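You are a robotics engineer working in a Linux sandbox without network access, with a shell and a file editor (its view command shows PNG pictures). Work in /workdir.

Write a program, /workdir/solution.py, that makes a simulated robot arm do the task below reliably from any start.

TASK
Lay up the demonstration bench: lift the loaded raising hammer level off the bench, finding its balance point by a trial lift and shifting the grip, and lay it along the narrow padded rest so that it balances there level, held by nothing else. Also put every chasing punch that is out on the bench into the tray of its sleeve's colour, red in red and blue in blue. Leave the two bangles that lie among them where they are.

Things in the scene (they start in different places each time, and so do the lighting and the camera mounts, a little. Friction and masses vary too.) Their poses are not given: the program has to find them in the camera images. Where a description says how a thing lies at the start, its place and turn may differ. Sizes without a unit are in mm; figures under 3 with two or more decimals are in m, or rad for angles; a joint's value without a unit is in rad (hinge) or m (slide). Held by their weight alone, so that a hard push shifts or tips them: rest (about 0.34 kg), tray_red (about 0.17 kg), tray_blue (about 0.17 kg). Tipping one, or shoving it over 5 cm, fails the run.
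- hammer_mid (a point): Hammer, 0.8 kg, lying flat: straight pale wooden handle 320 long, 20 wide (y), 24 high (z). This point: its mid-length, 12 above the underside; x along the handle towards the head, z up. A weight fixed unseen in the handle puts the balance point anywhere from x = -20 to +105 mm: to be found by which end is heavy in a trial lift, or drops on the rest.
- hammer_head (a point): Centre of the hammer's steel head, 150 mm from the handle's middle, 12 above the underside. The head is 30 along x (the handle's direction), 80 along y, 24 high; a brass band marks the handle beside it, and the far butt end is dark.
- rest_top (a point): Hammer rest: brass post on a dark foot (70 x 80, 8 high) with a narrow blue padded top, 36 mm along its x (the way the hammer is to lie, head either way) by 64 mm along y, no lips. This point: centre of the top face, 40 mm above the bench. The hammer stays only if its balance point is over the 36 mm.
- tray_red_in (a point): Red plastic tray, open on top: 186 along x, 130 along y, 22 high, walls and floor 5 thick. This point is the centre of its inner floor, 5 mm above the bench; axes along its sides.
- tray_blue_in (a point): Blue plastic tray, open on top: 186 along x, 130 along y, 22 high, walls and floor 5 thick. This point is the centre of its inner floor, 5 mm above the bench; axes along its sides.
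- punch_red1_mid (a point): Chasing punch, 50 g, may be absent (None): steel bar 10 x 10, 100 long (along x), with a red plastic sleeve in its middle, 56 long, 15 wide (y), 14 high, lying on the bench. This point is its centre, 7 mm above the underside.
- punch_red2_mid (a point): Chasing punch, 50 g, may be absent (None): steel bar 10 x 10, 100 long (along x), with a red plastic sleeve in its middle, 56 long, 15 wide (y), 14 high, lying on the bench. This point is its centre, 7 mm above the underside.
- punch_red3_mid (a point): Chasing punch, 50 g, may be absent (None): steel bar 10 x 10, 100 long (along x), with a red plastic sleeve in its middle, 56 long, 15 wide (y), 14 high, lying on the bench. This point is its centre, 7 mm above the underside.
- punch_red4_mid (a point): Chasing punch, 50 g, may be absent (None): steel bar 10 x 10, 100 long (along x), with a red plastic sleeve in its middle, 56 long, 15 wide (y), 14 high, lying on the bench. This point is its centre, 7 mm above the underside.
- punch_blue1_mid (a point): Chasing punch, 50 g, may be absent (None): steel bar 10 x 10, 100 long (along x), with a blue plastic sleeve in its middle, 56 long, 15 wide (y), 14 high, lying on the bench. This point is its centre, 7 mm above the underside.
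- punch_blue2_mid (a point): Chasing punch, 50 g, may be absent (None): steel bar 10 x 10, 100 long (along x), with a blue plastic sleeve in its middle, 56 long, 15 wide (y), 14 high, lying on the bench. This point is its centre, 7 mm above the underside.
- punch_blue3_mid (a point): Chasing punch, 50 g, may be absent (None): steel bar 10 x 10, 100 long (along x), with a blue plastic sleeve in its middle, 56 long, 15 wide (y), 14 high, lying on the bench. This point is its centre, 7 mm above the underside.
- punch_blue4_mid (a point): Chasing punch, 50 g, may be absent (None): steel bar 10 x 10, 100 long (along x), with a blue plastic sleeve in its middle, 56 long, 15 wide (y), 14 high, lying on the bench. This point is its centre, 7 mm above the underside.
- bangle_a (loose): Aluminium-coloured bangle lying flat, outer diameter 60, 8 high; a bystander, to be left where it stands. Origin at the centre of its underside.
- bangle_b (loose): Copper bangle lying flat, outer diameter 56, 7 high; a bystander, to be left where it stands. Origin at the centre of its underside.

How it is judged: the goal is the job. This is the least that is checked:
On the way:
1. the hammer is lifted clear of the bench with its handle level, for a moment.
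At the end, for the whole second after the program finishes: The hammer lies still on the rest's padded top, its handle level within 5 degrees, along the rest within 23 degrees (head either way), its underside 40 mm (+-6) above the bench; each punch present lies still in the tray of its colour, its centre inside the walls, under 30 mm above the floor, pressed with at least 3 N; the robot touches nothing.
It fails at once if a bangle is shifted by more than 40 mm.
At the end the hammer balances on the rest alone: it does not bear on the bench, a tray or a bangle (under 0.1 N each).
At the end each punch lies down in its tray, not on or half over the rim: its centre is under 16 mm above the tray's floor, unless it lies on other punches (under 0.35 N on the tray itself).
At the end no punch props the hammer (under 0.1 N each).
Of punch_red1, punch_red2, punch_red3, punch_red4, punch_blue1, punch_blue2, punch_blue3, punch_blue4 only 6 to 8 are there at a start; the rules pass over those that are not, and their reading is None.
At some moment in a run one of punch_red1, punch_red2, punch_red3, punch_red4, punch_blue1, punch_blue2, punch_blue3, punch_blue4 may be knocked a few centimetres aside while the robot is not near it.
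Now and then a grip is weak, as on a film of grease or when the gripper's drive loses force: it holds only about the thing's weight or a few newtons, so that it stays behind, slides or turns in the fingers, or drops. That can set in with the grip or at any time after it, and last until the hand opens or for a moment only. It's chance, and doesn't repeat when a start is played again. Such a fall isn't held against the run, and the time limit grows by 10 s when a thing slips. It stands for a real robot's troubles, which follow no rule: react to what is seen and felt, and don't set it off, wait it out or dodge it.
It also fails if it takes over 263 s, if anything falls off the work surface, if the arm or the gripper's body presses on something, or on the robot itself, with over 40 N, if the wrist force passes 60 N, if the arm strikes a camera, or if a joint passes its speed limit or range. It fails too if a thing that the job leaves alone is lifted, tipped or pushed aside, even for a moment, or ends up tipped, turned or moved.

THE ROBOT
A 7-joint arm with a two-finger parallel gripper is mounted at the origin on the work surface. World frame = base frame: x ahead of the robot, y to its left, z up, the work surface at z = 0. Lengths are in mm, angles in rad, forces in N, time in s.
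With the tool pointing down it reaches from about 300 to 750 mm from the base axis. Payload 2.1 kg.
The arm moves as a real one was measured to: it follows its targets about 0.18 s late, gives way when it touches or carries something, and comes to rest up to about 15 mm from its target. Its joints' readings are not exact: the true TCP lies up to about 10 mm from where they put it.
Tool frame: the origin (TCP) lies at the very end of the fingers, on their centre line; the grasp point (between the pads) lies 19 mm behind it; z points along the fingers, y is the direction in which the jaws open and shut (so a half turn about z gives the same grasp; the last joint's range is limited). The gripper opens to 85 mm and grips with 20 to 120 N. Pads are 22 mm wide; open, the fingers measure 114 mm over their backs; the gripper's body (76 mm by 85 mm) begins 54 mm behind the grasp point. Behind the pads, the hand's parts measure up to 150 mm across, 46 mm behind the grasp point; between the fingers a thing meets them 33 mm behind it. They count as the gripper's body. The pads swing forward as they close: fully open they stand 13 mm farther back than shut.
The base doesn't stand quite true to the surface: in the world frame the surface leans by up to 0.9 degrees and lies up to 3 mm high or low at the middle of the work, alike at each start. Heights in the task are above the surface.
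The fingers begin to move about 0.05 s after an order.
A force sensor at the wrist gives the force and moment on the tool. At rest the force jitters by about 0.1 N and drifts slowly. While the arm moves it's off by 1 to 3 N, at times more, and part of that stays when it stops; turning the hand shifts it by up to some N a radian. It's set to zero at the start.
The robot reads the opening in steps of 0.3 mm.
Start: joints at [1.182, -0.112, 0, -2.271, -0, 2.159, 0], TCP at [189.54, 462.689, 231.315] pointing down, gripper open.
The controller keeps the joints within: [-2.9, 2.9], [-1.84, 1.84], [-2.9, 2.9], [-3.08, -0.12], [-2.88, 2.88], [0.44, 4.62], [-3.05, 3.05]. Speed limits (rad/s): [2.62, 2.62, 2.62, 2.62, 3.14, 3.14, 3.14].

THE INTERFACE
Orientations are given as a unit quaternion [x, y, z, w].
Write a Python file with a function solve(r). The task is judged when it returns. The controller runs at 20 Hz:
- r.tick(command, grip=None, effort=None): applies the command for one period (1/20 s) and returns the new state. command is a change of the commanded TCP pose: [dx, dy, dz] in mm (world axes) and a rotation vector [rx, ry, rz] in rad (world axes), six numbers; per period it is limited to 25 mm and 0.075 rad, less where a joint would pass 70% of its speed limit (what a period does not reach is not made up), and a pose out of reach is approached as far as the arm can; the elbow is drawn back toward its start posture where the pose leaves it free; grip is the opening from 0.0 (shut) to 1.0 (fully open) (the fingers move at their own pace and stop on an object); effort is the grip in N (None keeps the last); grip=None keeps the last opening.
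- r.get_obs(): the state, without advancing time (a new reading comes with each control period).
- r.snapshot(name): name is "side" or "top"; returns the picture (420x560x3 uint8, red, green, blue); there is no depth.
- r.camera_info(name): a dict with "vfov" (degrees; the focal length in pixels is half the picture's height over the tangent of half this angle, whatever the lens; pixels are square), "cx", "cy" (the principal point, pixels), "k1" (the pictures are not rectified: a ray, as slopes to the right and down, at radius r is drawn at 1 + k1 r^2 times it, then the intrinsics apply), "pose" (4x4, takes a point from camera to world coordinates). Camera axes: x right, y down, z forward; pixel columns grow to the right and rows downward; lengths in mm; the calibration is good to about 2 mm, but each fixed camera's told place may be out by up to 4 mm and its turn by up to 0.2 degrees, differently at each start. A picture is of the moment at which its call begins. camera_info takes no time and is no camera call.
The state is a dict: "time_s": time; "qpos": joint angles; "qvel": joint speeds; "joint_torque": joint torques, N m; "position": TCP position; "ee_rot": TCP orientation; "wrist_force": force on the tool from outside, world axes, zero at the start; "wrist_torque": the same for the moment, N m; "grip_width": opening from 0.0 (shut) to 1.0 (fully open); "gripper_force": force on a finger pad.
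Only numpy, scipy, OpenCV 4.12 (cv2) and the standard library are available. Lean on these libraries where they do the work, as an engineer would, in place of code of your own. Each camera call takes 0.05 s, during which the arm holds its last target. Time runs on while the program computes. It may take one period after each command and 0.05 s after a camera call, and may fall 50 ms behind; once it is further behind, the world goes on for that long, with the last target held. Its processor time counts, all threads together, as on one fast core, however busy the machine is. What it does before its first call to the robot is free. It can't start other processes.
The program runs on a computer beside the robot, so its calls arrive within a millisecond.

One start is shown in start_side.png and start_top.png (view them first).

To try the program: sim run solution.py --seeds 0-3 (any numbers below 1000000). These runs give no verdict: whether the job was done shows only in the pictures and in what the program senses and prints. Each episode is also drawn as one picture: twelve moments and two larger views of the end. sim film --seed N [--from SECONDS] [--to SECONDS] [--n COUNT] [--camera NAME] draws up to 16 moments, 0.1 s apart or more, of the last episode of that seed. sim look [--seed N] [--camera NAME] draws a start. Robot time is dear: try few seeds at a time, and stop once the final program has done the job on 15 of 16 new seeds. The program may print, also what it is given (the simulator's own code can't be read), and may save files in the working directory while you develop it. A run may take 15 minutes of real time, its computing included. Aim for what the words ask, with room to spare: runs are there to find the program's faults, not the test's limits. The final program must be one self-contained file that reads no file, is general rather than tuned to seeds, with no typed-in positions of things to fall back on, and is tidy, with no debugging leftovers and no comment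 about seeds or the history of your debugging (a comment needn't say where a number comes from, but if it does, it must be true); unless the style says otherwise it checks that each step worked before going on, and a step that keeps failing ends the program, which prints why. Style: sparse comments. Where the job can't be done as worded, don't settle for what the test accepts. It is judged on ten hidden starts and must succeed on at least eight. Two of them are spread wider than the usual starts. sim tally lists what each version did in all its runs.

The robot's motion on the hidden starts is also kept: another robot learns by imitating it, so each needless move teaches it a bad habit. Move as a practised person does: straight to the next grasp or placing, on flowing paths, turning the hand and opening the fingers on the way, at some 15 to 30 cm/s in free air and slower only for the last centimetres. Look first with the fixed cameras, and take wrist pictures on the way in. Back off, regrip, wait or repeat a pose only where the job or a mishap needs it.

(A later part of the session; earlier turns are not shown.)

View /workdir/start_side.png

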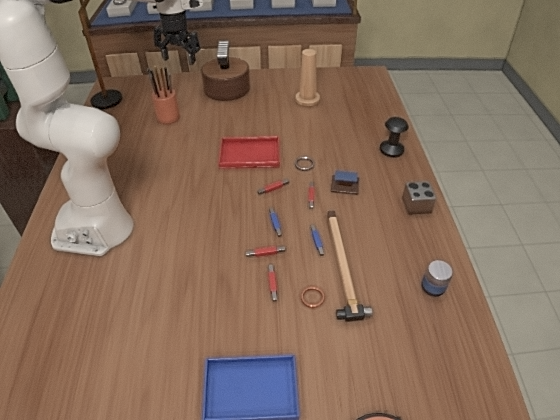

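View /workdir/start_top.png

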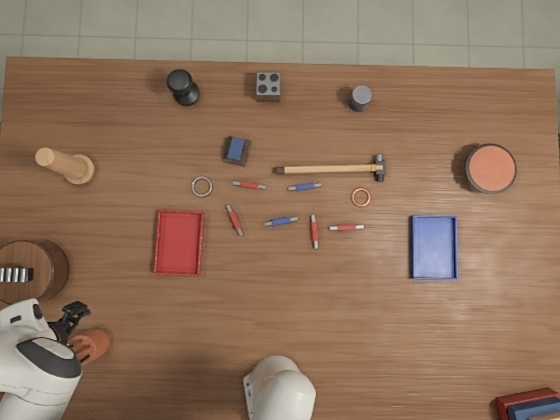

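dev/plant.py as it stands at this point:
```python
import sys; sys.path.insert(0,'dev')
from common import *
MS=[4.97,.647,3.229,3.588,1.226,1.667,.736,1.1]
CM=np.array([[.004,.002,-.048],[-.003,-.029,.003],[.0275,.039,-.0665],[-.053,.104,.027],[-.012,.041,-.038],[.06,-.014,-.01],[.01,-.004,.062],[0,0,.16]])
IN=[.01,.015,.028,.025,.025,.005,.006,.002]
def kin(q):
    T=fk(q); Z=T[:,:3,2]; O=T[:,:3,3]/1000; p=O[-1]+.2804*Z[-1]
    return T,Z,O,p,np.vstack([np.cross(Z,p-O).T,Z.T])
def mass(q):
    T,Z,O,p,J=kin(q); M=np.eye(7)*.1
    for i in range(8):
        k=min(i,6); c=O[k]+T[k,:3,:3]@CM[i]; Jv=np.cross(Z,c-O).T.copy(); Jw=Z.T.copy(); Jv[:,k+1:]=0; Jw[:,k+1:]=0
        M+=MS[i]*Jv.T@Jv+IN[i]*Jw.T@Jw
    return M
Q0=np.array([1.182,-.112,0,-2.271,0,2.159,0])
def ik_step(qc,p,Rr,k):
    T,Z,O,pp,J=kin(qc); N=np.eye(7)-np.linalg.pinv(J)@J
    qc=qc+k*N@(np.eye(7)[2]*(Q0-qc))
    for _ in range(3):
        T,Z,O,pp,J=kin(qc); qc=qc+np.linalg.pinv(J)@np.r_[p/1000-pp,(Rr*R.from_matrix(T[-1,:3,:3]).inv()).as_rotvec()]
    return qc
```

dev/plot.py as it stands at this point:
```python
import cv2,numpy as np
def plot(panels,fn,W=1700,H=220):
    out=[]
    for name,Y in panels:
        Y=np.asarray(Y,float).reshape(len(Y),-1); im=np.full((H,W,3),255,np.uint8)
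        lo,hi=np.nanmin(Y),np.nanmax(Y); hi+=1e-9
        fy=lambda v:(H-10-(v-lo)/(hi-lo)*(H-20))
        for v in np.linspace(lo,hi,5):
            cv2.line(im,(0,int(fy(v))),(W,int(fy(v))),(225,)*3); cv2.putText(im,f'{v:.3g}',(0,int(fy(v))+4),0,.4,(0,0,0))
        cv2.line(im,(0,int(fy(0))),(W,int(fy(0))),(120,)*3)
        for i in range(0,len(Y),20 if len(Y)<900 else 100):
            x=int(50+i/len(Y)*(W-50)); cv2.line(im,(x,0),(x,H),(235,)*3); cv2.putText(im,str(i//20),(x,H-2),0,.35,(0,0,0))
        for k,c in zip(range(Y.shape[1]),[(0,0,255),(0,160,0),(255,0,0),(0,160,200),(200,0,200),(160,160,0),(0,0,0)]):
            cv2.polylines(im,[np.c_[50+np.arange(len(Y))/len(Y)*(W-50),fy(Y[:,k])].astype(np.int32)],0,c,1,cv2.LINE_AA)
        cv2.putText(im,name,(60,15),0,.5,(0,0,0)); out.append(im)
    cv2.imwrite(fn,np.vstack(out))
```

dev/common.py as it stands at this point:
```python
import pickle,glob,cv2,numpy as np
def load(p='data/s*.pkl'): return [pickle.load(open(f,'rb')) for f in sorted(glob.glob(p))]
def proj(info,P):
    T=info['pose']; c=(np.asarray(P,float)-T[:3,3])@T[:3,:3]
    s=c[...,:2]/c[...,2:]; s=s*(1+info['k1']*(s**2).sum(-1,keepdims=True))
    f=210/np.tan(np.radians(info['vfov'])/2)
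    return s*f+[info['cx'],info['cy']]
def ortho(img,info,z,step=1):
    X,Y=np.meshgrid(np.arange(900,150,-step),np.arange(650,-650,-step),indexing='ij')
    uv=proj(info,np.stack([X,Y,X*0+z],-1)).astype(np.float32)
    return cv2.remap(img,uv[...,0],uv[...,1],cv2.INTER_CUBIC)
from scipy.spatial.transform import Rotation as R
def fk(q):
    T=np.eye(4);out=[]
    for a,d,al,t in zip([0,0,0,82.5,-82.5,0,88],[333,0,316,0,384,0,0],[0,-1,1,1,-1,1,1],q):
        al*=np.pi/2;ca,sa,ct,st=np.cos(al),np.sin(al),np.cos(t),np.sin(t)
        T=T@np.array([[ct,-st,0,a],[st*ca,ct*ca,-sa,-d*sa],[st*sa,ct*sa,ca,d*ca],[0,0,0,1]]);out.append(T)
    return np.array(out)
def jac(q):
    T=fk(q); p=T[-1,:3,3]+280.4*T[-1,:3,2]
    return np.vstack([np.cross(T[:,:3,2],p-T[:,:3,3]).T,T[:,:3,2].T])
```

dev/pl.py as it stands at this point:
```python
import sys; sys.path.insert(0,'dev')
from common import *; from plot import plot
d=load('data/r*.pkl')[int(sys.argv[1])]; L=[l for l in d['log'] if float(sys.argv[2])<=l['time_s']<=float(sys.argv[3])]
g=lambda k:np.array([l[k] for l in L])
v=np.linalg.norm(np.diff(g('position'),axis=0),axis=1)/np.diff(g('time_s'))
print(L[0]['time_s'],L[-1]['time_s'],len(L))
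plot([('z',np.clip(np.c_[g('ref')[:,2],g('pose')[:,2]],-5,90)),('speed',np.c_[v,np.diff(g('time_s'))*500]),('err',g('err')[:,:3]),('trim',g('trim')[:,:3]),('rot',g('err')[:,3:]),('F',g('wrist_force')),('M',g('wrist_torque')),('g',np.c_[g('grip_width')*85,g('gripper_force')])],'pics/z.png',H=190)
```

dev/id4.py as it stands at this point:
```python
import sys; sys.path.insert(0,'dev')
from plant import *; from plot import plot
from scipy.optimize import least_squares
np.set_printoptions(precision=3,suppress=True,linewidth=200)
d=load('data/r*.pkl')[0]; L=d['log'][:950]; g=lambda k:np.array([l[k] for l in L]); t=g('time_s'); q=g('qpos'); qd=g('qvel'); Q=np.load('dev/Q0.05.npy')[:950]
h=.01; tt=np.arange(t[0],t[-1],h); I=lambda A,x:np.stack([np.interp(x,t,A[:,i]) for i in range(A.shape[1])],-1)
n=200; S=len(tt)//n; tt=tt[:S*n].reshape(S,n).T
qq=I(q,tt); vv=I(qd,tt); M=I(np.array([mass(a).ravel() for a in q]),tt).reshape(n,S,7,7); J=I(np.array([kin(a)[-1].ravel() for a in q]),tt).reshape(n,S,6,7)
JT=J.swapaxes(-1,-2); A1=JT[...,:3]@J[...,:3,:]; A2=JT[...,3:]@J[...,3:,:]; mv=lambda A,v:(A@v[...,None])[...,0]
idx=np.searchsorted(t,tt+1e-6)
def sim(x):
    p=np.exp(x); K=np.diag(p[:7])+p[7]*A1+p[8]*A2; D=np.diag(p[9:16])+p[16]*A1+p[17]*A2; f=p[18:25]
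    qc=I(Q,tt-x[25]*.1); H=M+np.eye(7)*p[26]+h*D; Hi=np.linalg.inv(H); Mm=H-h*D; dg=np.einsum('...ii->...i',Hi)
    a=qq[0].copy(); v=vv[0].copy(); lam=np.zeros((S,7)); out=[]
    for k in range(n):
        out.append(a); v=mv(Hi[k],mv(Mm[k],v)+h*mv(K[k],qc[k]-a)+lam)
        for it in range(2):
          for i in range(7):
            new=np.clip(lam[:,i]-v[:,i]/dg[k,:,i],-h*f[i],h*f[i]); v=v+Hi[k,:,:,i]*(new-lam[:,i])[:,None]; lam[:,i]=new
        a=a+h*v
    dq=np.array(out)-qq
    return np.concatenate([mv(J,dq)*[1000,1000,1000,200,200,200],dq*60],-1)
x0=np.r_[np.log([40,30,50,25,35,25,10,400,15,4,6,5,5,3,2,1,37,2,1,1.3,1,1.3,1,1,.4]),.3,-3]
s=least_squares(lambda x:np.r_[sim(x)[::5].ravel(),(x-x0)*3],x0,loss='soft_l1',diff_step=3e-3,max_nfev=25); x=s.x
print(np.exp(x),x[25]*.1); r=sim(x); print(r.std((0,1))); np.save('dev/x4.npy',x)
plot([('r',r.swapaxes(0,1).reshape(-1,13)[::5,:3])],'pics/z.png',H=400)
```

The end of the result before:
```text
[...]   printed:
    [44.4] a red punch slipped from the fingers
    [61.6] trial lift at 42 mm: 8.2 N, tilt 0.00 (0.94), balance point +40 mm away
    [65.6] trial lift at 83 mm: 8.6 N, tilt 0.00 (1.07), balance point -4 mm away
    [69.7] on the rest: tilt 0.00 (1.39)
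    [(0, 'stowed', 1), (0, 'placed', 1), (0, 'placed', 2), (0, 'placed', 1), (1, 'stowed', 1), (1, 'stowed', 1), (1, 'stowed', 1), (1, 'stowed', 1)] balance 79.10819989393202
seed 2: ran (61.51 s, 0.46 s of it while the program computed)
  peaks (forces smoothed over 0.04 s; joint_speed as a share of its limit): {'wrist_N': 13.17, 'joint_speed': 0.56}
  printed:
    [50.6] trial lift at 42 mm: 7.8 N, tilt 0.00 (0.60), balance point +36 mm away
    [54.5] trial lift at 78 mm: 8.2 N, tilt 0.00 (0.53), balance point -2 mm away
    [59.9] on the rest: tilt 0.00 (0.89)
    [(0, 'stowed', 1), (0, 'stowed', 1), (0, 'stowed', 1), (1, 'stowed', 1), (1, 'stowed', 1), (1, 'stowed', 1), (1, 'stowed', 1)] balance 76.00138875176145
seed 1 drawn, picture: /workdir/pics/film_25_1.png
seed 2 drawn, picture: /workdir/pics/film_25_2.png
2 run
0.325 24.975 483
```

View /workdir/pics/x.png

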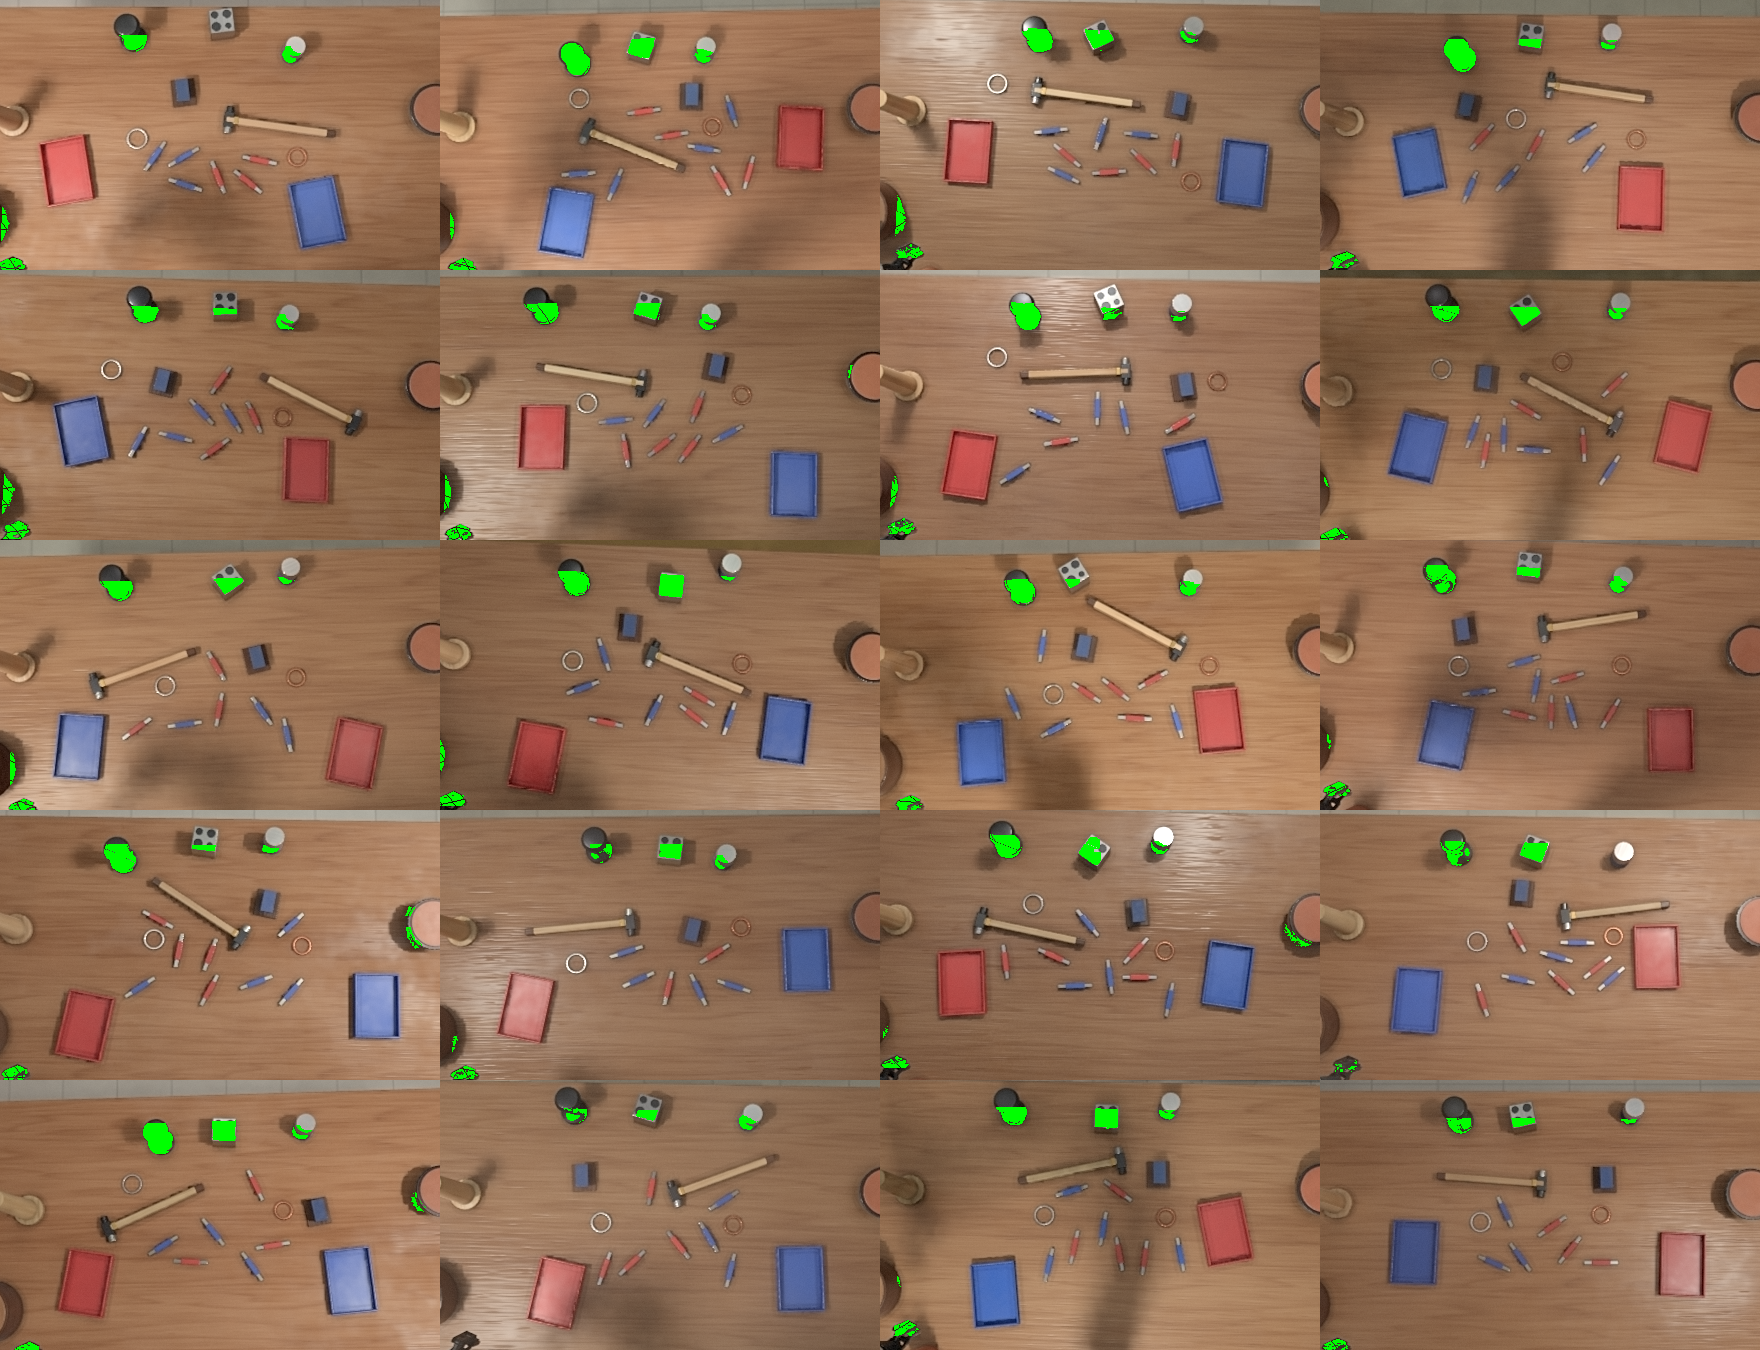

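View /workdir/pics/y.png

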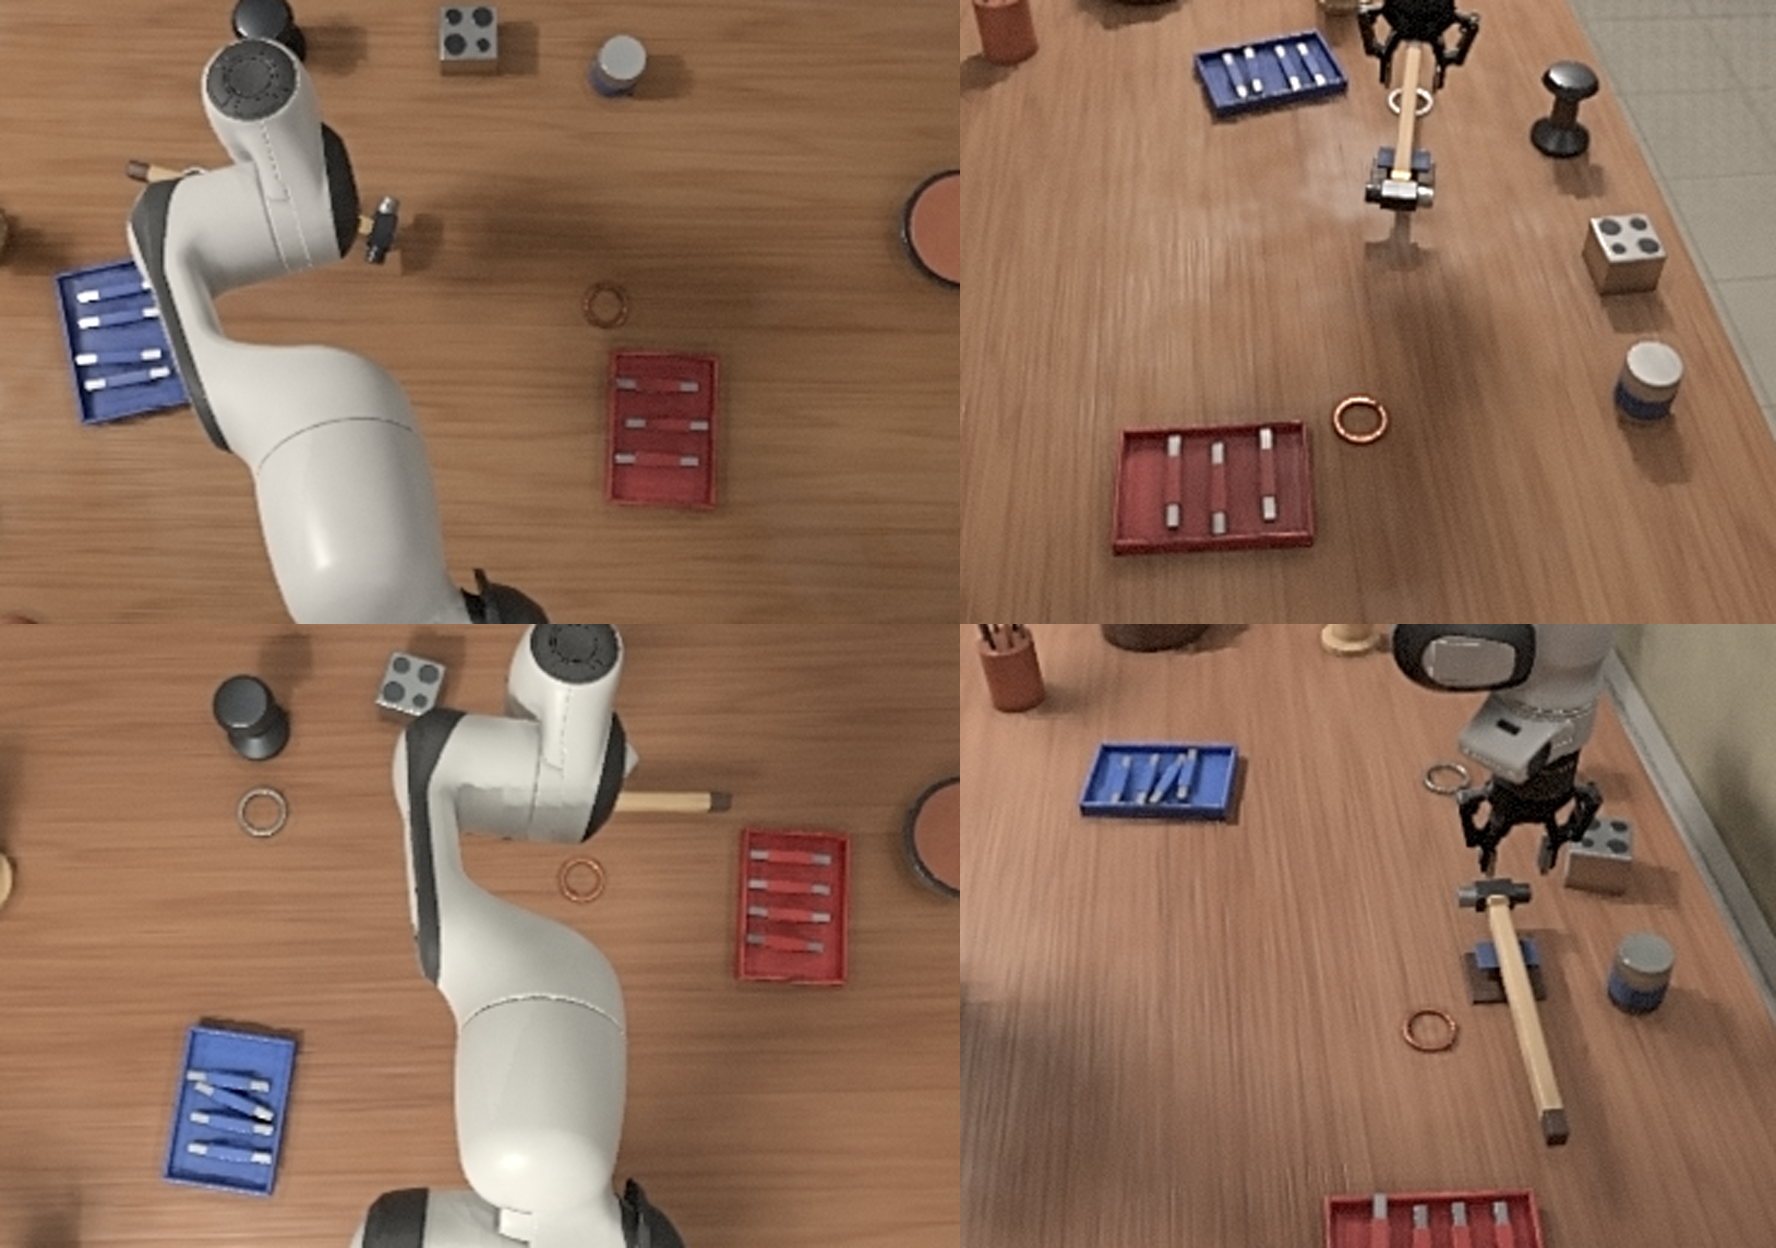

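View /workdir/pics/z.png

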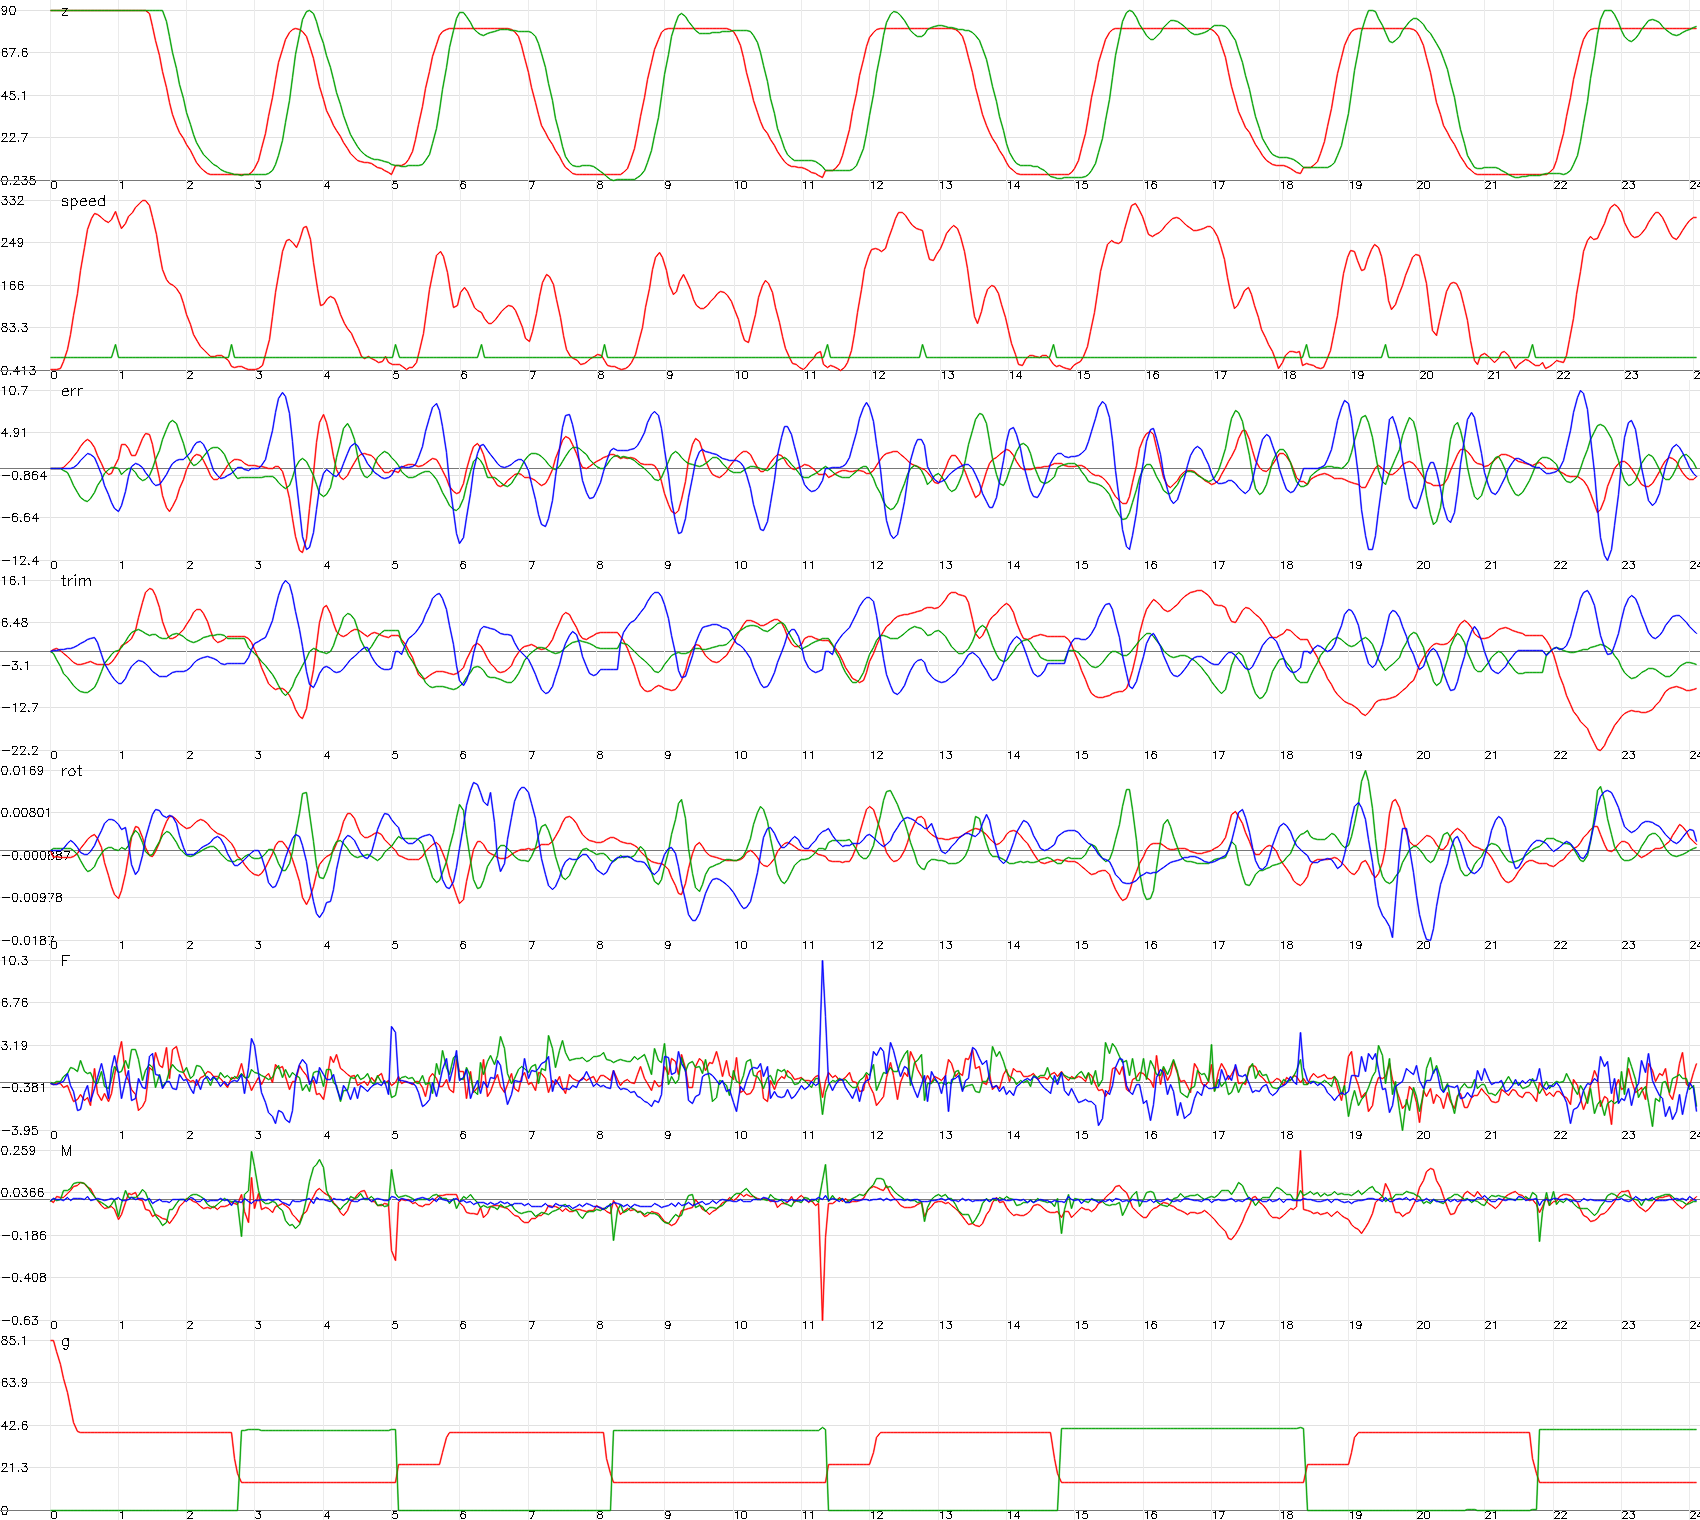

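```bash
cd /workdir; cat > dev/id5.py <<'E'
import sys; sys.path.insert(0,'dev')
from plant import *; from plot import plot
from scipy.optimize import least_squares
np.set_printoptions(precision=3,suppress=True,linewidth=200)
h=.01;n=200; parts=[]; mv=lambda A,v:(A@v[...,None])[...,0]
for d in load('data/r*.pkl')[:3]:
    L=d['log'][:860]; g=lambda k:np.array([l[k] for l in L]); t=g('time_s'); q=g('qpos'); qd=g('qvel')
    qc=Q0.copy(); T,Z,O,p,J=kin(qc); p=p*1000; Rr=R.from_matrix(T[-1,:3,:3]); Q=[]
    for c in g('c'): p=p+c[:3]; Rr=R.from_rotvec(c[3:])*Rr; qc=ik_step(qc,p,Rr,.05); Q.append(qc)
    Q=np.array(Q); 
    tk=np.c_[t-.05+1e-6,t].ravel(); Qk=np.stack([np.vstack([Q[:1],Q[:-1]]),Q],1).reshape(-1,7)
    tt=np.arange(t[0],t[-1],h); I=lambda A,x,t=t:np.stack([np.interp(x,t,A[:,i]) for i in range(A.shape[1])],-1)
    S=len(tt)//n; tt=tt[:S*n].reshape(S,n).T
    parts.append((I(q,tt),I(qd,tt),I(np.array([mass(a).ravel() for a in q]),tt).reshape(n,S,7,7),I(np.array([kin(a)[-1].ravel() for a in q]),tt).reshape(n,S,6,7),np.stack([I(Qk,tt-k*.01,tk) for k in range(-4,12)],2)))
qq,vv,M,J,QD=[np.concatenate(x,1) for x in zip(*parts)]; S=qq.shape[1]
JT=J.swapaxes(-1,-2); A1=JT[...,:3]@J[...,:3,:]; A2=JT[...,3:]@J[...,3:,:]
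def sim(x):
    p=np.exp(x); K=np.diag(p[:7])+p[7]*A1+p[8]*A2; D=np.diag(p[9:16])+p[16]*A1+p[17]*A2; f=p[18:25]
    u=np.clip(x[25]*10+4,0,14.99); i=int(u); qc=QD[:,:,i]*(1-u+i)+QD[:,:,i+1]*(u-i); H=M+np.diag([p[26]]*4+[p[27]]*3)+h*D; Hi=np.linalg.inv(H); Mm=H-h*D; dg=np.einsum('...ii->...i',Hi)
    a=qq[0].copy(); v=vv[0].copy(); lam=np.zeros((S,7)); out=[]
    for k in range(n):
        out.append(a); v=mv(Hi[k],mv(Mm[k],v)+h*mv(K[k],qc[k]-a)+lam)
        for it in range(2):
          for i in range(7):
            new=np.clip(lam[:,i]-v[:,i]/dg[k,:,i],-h*f[i],h*f[i]); v=v+Hi[k,:,:,i]*(new-lam[:,i])[:,None]; lam[:,i]=new
        a=a+h*v
    dq=np.array(out)-qq
    return np.concatenate([mv(J,dq)*[1000,1000,1000,200,200,200],dq*30],-1)
x0=np.r_[np.log([40,30,50,25,35,25,10,400,15,4,6,5,5,3,2,1,37,2,1,1.3,1,1.3,1,1,.4]),.3,-2,-3]
s=least_squares(lambda x:np.r_[sim(x)[::5].ravel(),(x-x0)*3],x0,loss='soft_l1',diff_step=3e-3,max_nfev=25); x=s.x
print(np.exp(x),x[25]*.1); r=sim(x); print(r.std((0,1))); np.save('dev/x5.npy',x)
E
OMP_NUM_THREADS=1 python3 dev/id5.py
cat > dev/leave.py <<'E'
import sys; sys.path.insert(0,'dev')
from common import *
np.set_printoptions(precision=1,suppress=True,linewidth=200)
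for d in load('data/r*.pkl')[-int(sys.argv[1]):]:
    L=d['log']; g=np.array([l['g'] for l in L])*85; P=np.array([l['pose'] for l in L]); Rf=np.array([l['ref'] for l in L]); F=np.array([l['wrist_force'][2] for l in L])
    for i in np.nonzero((g[1:]>1)!=(g[:-1]>1))[0]:
        j=i+1
        while j<len(P)-1 and P[j,2]<P[i,2]+17 and j<i+60: j+=1
        k=i
        while P[k,2]<24 and k>i-60: k-=1
        rel=lambda p:np.r_[(p[:2]-P[i,:2])@[[np.cos(P[i,3]),-np.sin(P[i,3])],[np.sin(P[i,3]),np.cos(P[i,3])]],100*(p[3]-P[i,3])]
        print('rel ' if g[i]<1 else 'grip',f"{L[i]['time_s']:5.1f}",P[i,:4],'ref',rel(Rf[i]),'in',rel(P[k]),'out',rel(P[j]),'zmin',P[i:j,2].min().round(1),'F',F[i-6:j].max().round(1),'t',(i-k)*.05//.05)
    print()
E
python3 dev/leave.py 2
```

```text
[109.032  48.836 117.836  21.178  81.365  50.765  26.209 263.573  18.443  17.187  10.248  16.157   6.694   8.981   7.08    4.045  20.273   2.962   1.154   0.986   1.089   1.181   2.167   0.857
   1.121   1.418   0.142   0.121] 0.034908057721586803
[1.044 1.285 1.507 0.476 0.547 0.672 0.47  0.138 0.458 0.102 0.224 0.123 0.171]
grip   3.4 [448.  243.9   3.7   2.7] ref [-1.7  0.5 -0.5] in [-0.7  1.3 -0.3] out [-0.2 -1.8 -0.6] zmin 2.4 F 2.3 t 12.0
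rel    6.2 [425.8 394.9   9.5   1.8] ref [-0.6  0.3 -0.2] in [-3.4  2.   0.1] out [ 1.6  0.3 -0.6] zmin 7.3 F 10.7 t 12.0
grip   9.2 [464.9 134.9   5.    1.4] ref [-0.7 -0.9 -0.1] in [-0.9  1.6 -0.4] out [ 2.2 -0.   0.4] zmin 0.5 F 1.9 t 12.0
rel   12.3 [495.8 409.1   6.2   1.8] ref [ 0.1 -0.2  0.4] in [-0.5  1.8 -0. ] out [-0.8 -1.6  0.2] zmin 5.2 F 5.5 t 12.0
grip  16.0 [541.7  59.6   1.5   0.8] ref [ 1. -0. -0.] in [ 1.2 -0.3  0.5] out [2.6 0.1 0.2] zmin 1.4 F 0.8 t 20.0
rel   19.4 [531.9 418.2   7.5   1.8] ref [2.  1.  0.1] in [ 1.3  3.  -0.4] out [ 1.  -0.6  0.5] zmin 5.8 F 26.2 t 12.0
grip  22.9 [433.   18.4   4.9   2.2] ref [-1.4  0.6 -0.5] in [ 2.4  2.1 -0.3] out [ 0.2 -1.1 -0.3] zmin 0.2 F 2.7 t 12.0
rel   26.0 [ 420.3 -251.2    5.6    1.6] ref [-1.1  1.3 -0.2] in [ 0.6  3.1 -0.6] out [ 0.9 -1.1 -0.5] zmin 5.2 F 8.8 t 14.0
grip  29.0 [530.4 -98.    5.3   0.4] ref [1.  1.3 0. ] in [-2.7 -0.2 -0. ] out [2.  1.4 0.2] zmin 1.0 F 1.7 t 12.0
rel   32.2 [ 374.1 -249.9    7.2    1.6] ref [-0.8 -0.8 -0.3] in [0.8 1.  0.3] out [ 0.8 -0.9 -0.4] zmin 6.0 F 12.5 t 12.0
grip  35.1 [525.8 -30.9   4.8   0.6] ref [0.6 0.8 0.4] in [-2.7  0.2 -0.1] out [ 0.6 -0.9  0.2] zmin 1.4 F 1.0 t 12.0
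rel   38.9 [468.3 403.6   6.2   1.8] ref [1.9 1.7 0.4] in [0.5 3.7 0.4] out [ 0.2 -1.1  0.9] zmin 5.2 F 5.6 t 14.0
grip  42.4 [638.6   1.2   5.    2.5] ref [ 0.8 -1.2 -0. ] in [ 5.7 -4.   1. ] out [-0.5 -0.8 -0.5] zmin 0.3 F 0.7 t 12.0
rel   46.0 [ 331.5 -251.2    6.9    1.6] ref [-1.   0.6 -0.1] in [ 2.6  1.6 -0.3] out [ 2.1 -1.7 -0. ] zmin 5.3 F 39.6 t 12.0
grip  49.0 [ 562.3 -297.6    1.4    1.1] ref [-1.  -0.8 -0.2] in [-1.1  1.8  0.5] out [ 1.7 -3.8 -0.2] zmin 1.3 F 2.6 t 16.0
rel   51.4 [ 562.  -297.2    5.2    1.1] ref [-0.5 -0.7  0.1] in [-0.3 -1.9 -0.1] out [-35.8  -1.7  -0. ] zmin 2.0 F 9.9 t 6.0
grip  52.8 [ 546.8 -327.2    4.5    1.1] ref [-2.7 -1.3  0.1] in [33.4 -2.5 -0.2] out [-2.1 -2.2 -0.1] zmin 4.2 F 1.2 t 34.0
rel   58.3 [623.8 171.5  44.3   1.4] ref [-1.3 -2.2 -0.6] in [0. 0. 0.] out [-3.3 -1.8 -1.1] zmin 43.1 F 2.6 t 0.0

grip   3.0 [450.6 251.2   4.3   1.6] ref [ 0.9 -0.4 -0.1] in [0.6 1.3 0. ] out [ 4.6  0.9 -0.8] zmin 2.9 F 3.7 t 9.0
rel    5.4 [366.1 274.5   8.2   1.4] ref [1.5 0.6 0.6] in [-3.9 -0.6  0.3] out [2.3 1.8 1. ] zmin 7.5 F 4.7 t 12.0
grip   8.6 [415.6 145.    4.9   2.7] ref [-1.1 -0.5 -0.5] in [1.3 0.8 0.1] out [ 0.2 -2.  -0.4] zmin 0.2 F 1.0 t 12.0
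rel   11.9 [331.1 281.9   7.2   1.4] ref [-0.1  0.8  0.4] in [-1.5  2.5  0.2] out [-0.8 -0.9  0.2] zmin 5.2 F 10.3 t 12.0
grip  15.3 [634.   58.6   3.7   1.7] ref [-1.9 -0.1  0. ] in [0.6 2.  0.3] out [-0.8 -1.3  0.1] zmin 0.9 F 0.8 t 12.0
rel   19.0 [ 601.5 -408.5    8.6    1.5] ref [-2.5  1.5  0. ] in [0.9 1.9 0.4] out [-2.  -0.1 -0.4] zmin 6.7 F 4.2 t 12.0
grip  22.4 [ 630.1 -202.9    2.2    0.3] ref [-0.1 -2.6 -0. ] in [-3.9 -6.9 -0.2] out [ 0.8 -1.9  0.3] zmin 2.2 F 1.2 t 19.0
rel   26.8 [295.1 287.4   7.1   1.4] ref [-0.2  0.4 -0. ] in [-2.9  1.  -0. ] out [-2.8 -4.  -0.1] zmin 6.5 F 10.3 t 14.0
grip  30.7 [559.6 -24.7   1.    1.7] ref [-0.1 -0.9  0.3] in [3.7 0.7 0.9] out [ 0.1 -2.1  1.1] zmin 1.0 F 0.5 t 20.0
rel   34.1 [ 528.7 -401.4   12.4    1.5] ref [0.2 0.3 0.4] in [3.1 1.1 0.6] out [ 0.  -0.6  0.2] zmin 11.6 F 4.8 t 9.0
grip  37.6 [ 443.7 -248.5    5.    -0.3] ref [ 1.2 -0.8  0.7] in [-1.5 -1.9  0.3] out [1.8 1.9 0.1] zmin 0.7 F 1.6 t 12.0
rel   40.7 [ 493.5 -399.5   17.5   -1.7] ref [-0.3 -1.1  0.4] in [ 0.5 -4.5  0.5] out [ 0.4 -1.  -0.7] zmin 15.4 F 11.5 t 8.0
grip  43.5 [ 422.9 -167.7    5.    -2.6] ref [-1.6 -0.4  1. ] in [ 4.2 -0.1  0.5] out [-2.8 -0.9  1.1] zmin 1.1 F 2.0 t 12.0
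rel   44.8 [ 439.6 -191.5   86.3   -2.6] ref [ 0.7 -3.1  1.8] in [0. 0. 0.] out [  7.4 152.8  55.8] zmin 2.2 F 3.2 t 0.0
grip  46.1 [ 423.  -165.1    5.    -2.6] ref [-0.2 -0.1 -0.2] in [ 0.6 -2.9  0.3] out [-0.6  0.3  0. ] zmin 2.2 F 2.2 t 12.0
rel   49.2 [ 563.7 -407.1    9.6   -1.7] ref [0.2 0.3 0.2] in [-3.  -0.3  0.3] out [0.4 0.9 0.1] zmin 8.1 F 6.5 t 11.0
grip  52.7 [522.  -96.9   1.8  -1.8] ref [-0.4  1.4  0. ] in [2.  0.1 0.1] out [ 1.2  2.  -0. ] zmin 1.8 F 0.9 t 20.0
rel   56.6 [264.1 316.7   8.2  -1.8] ref [-0.2 -0.7  0.1] in [ 2.9 -1.8 -0.1] out [ 2.1  6.2 -0.2] zmin 5.9 F 21.4 t 12.0
grip  59.9 [534.8 126.5   2.3  -2. ] ref [-0.8  0.6  0.1] in [ 0.3 -0.7 -0.1] out [-3.2  1.4  0.1] zmin 1.8 F 3.8 t 16.0
rel   62.3 [534.4 125.2   5.4  -2. ] ref [-1.6  1.7 -0.1] in [-1.7  0.6  0.2] out [-43.2   3.4   0.1] zmin 2.8 F 27.5 t 7.0
grip  64.0 [551.4 162.5   3.1  -2. ] ref [-0.8  0.8 -0. ] in [39.3 -0.3  0.3] out [-1.7  1.8  0.1] zmin 3.1 F 6.2 t 39.0
rel   68.1 [673.4 -85.1  47.9  -1.6] ref [0.7 1.4 0.2] in [0. 0. 0.] out [ 0.4 -0.3 -0.1] zmin 44.6 F 8.8 t 0.0
```

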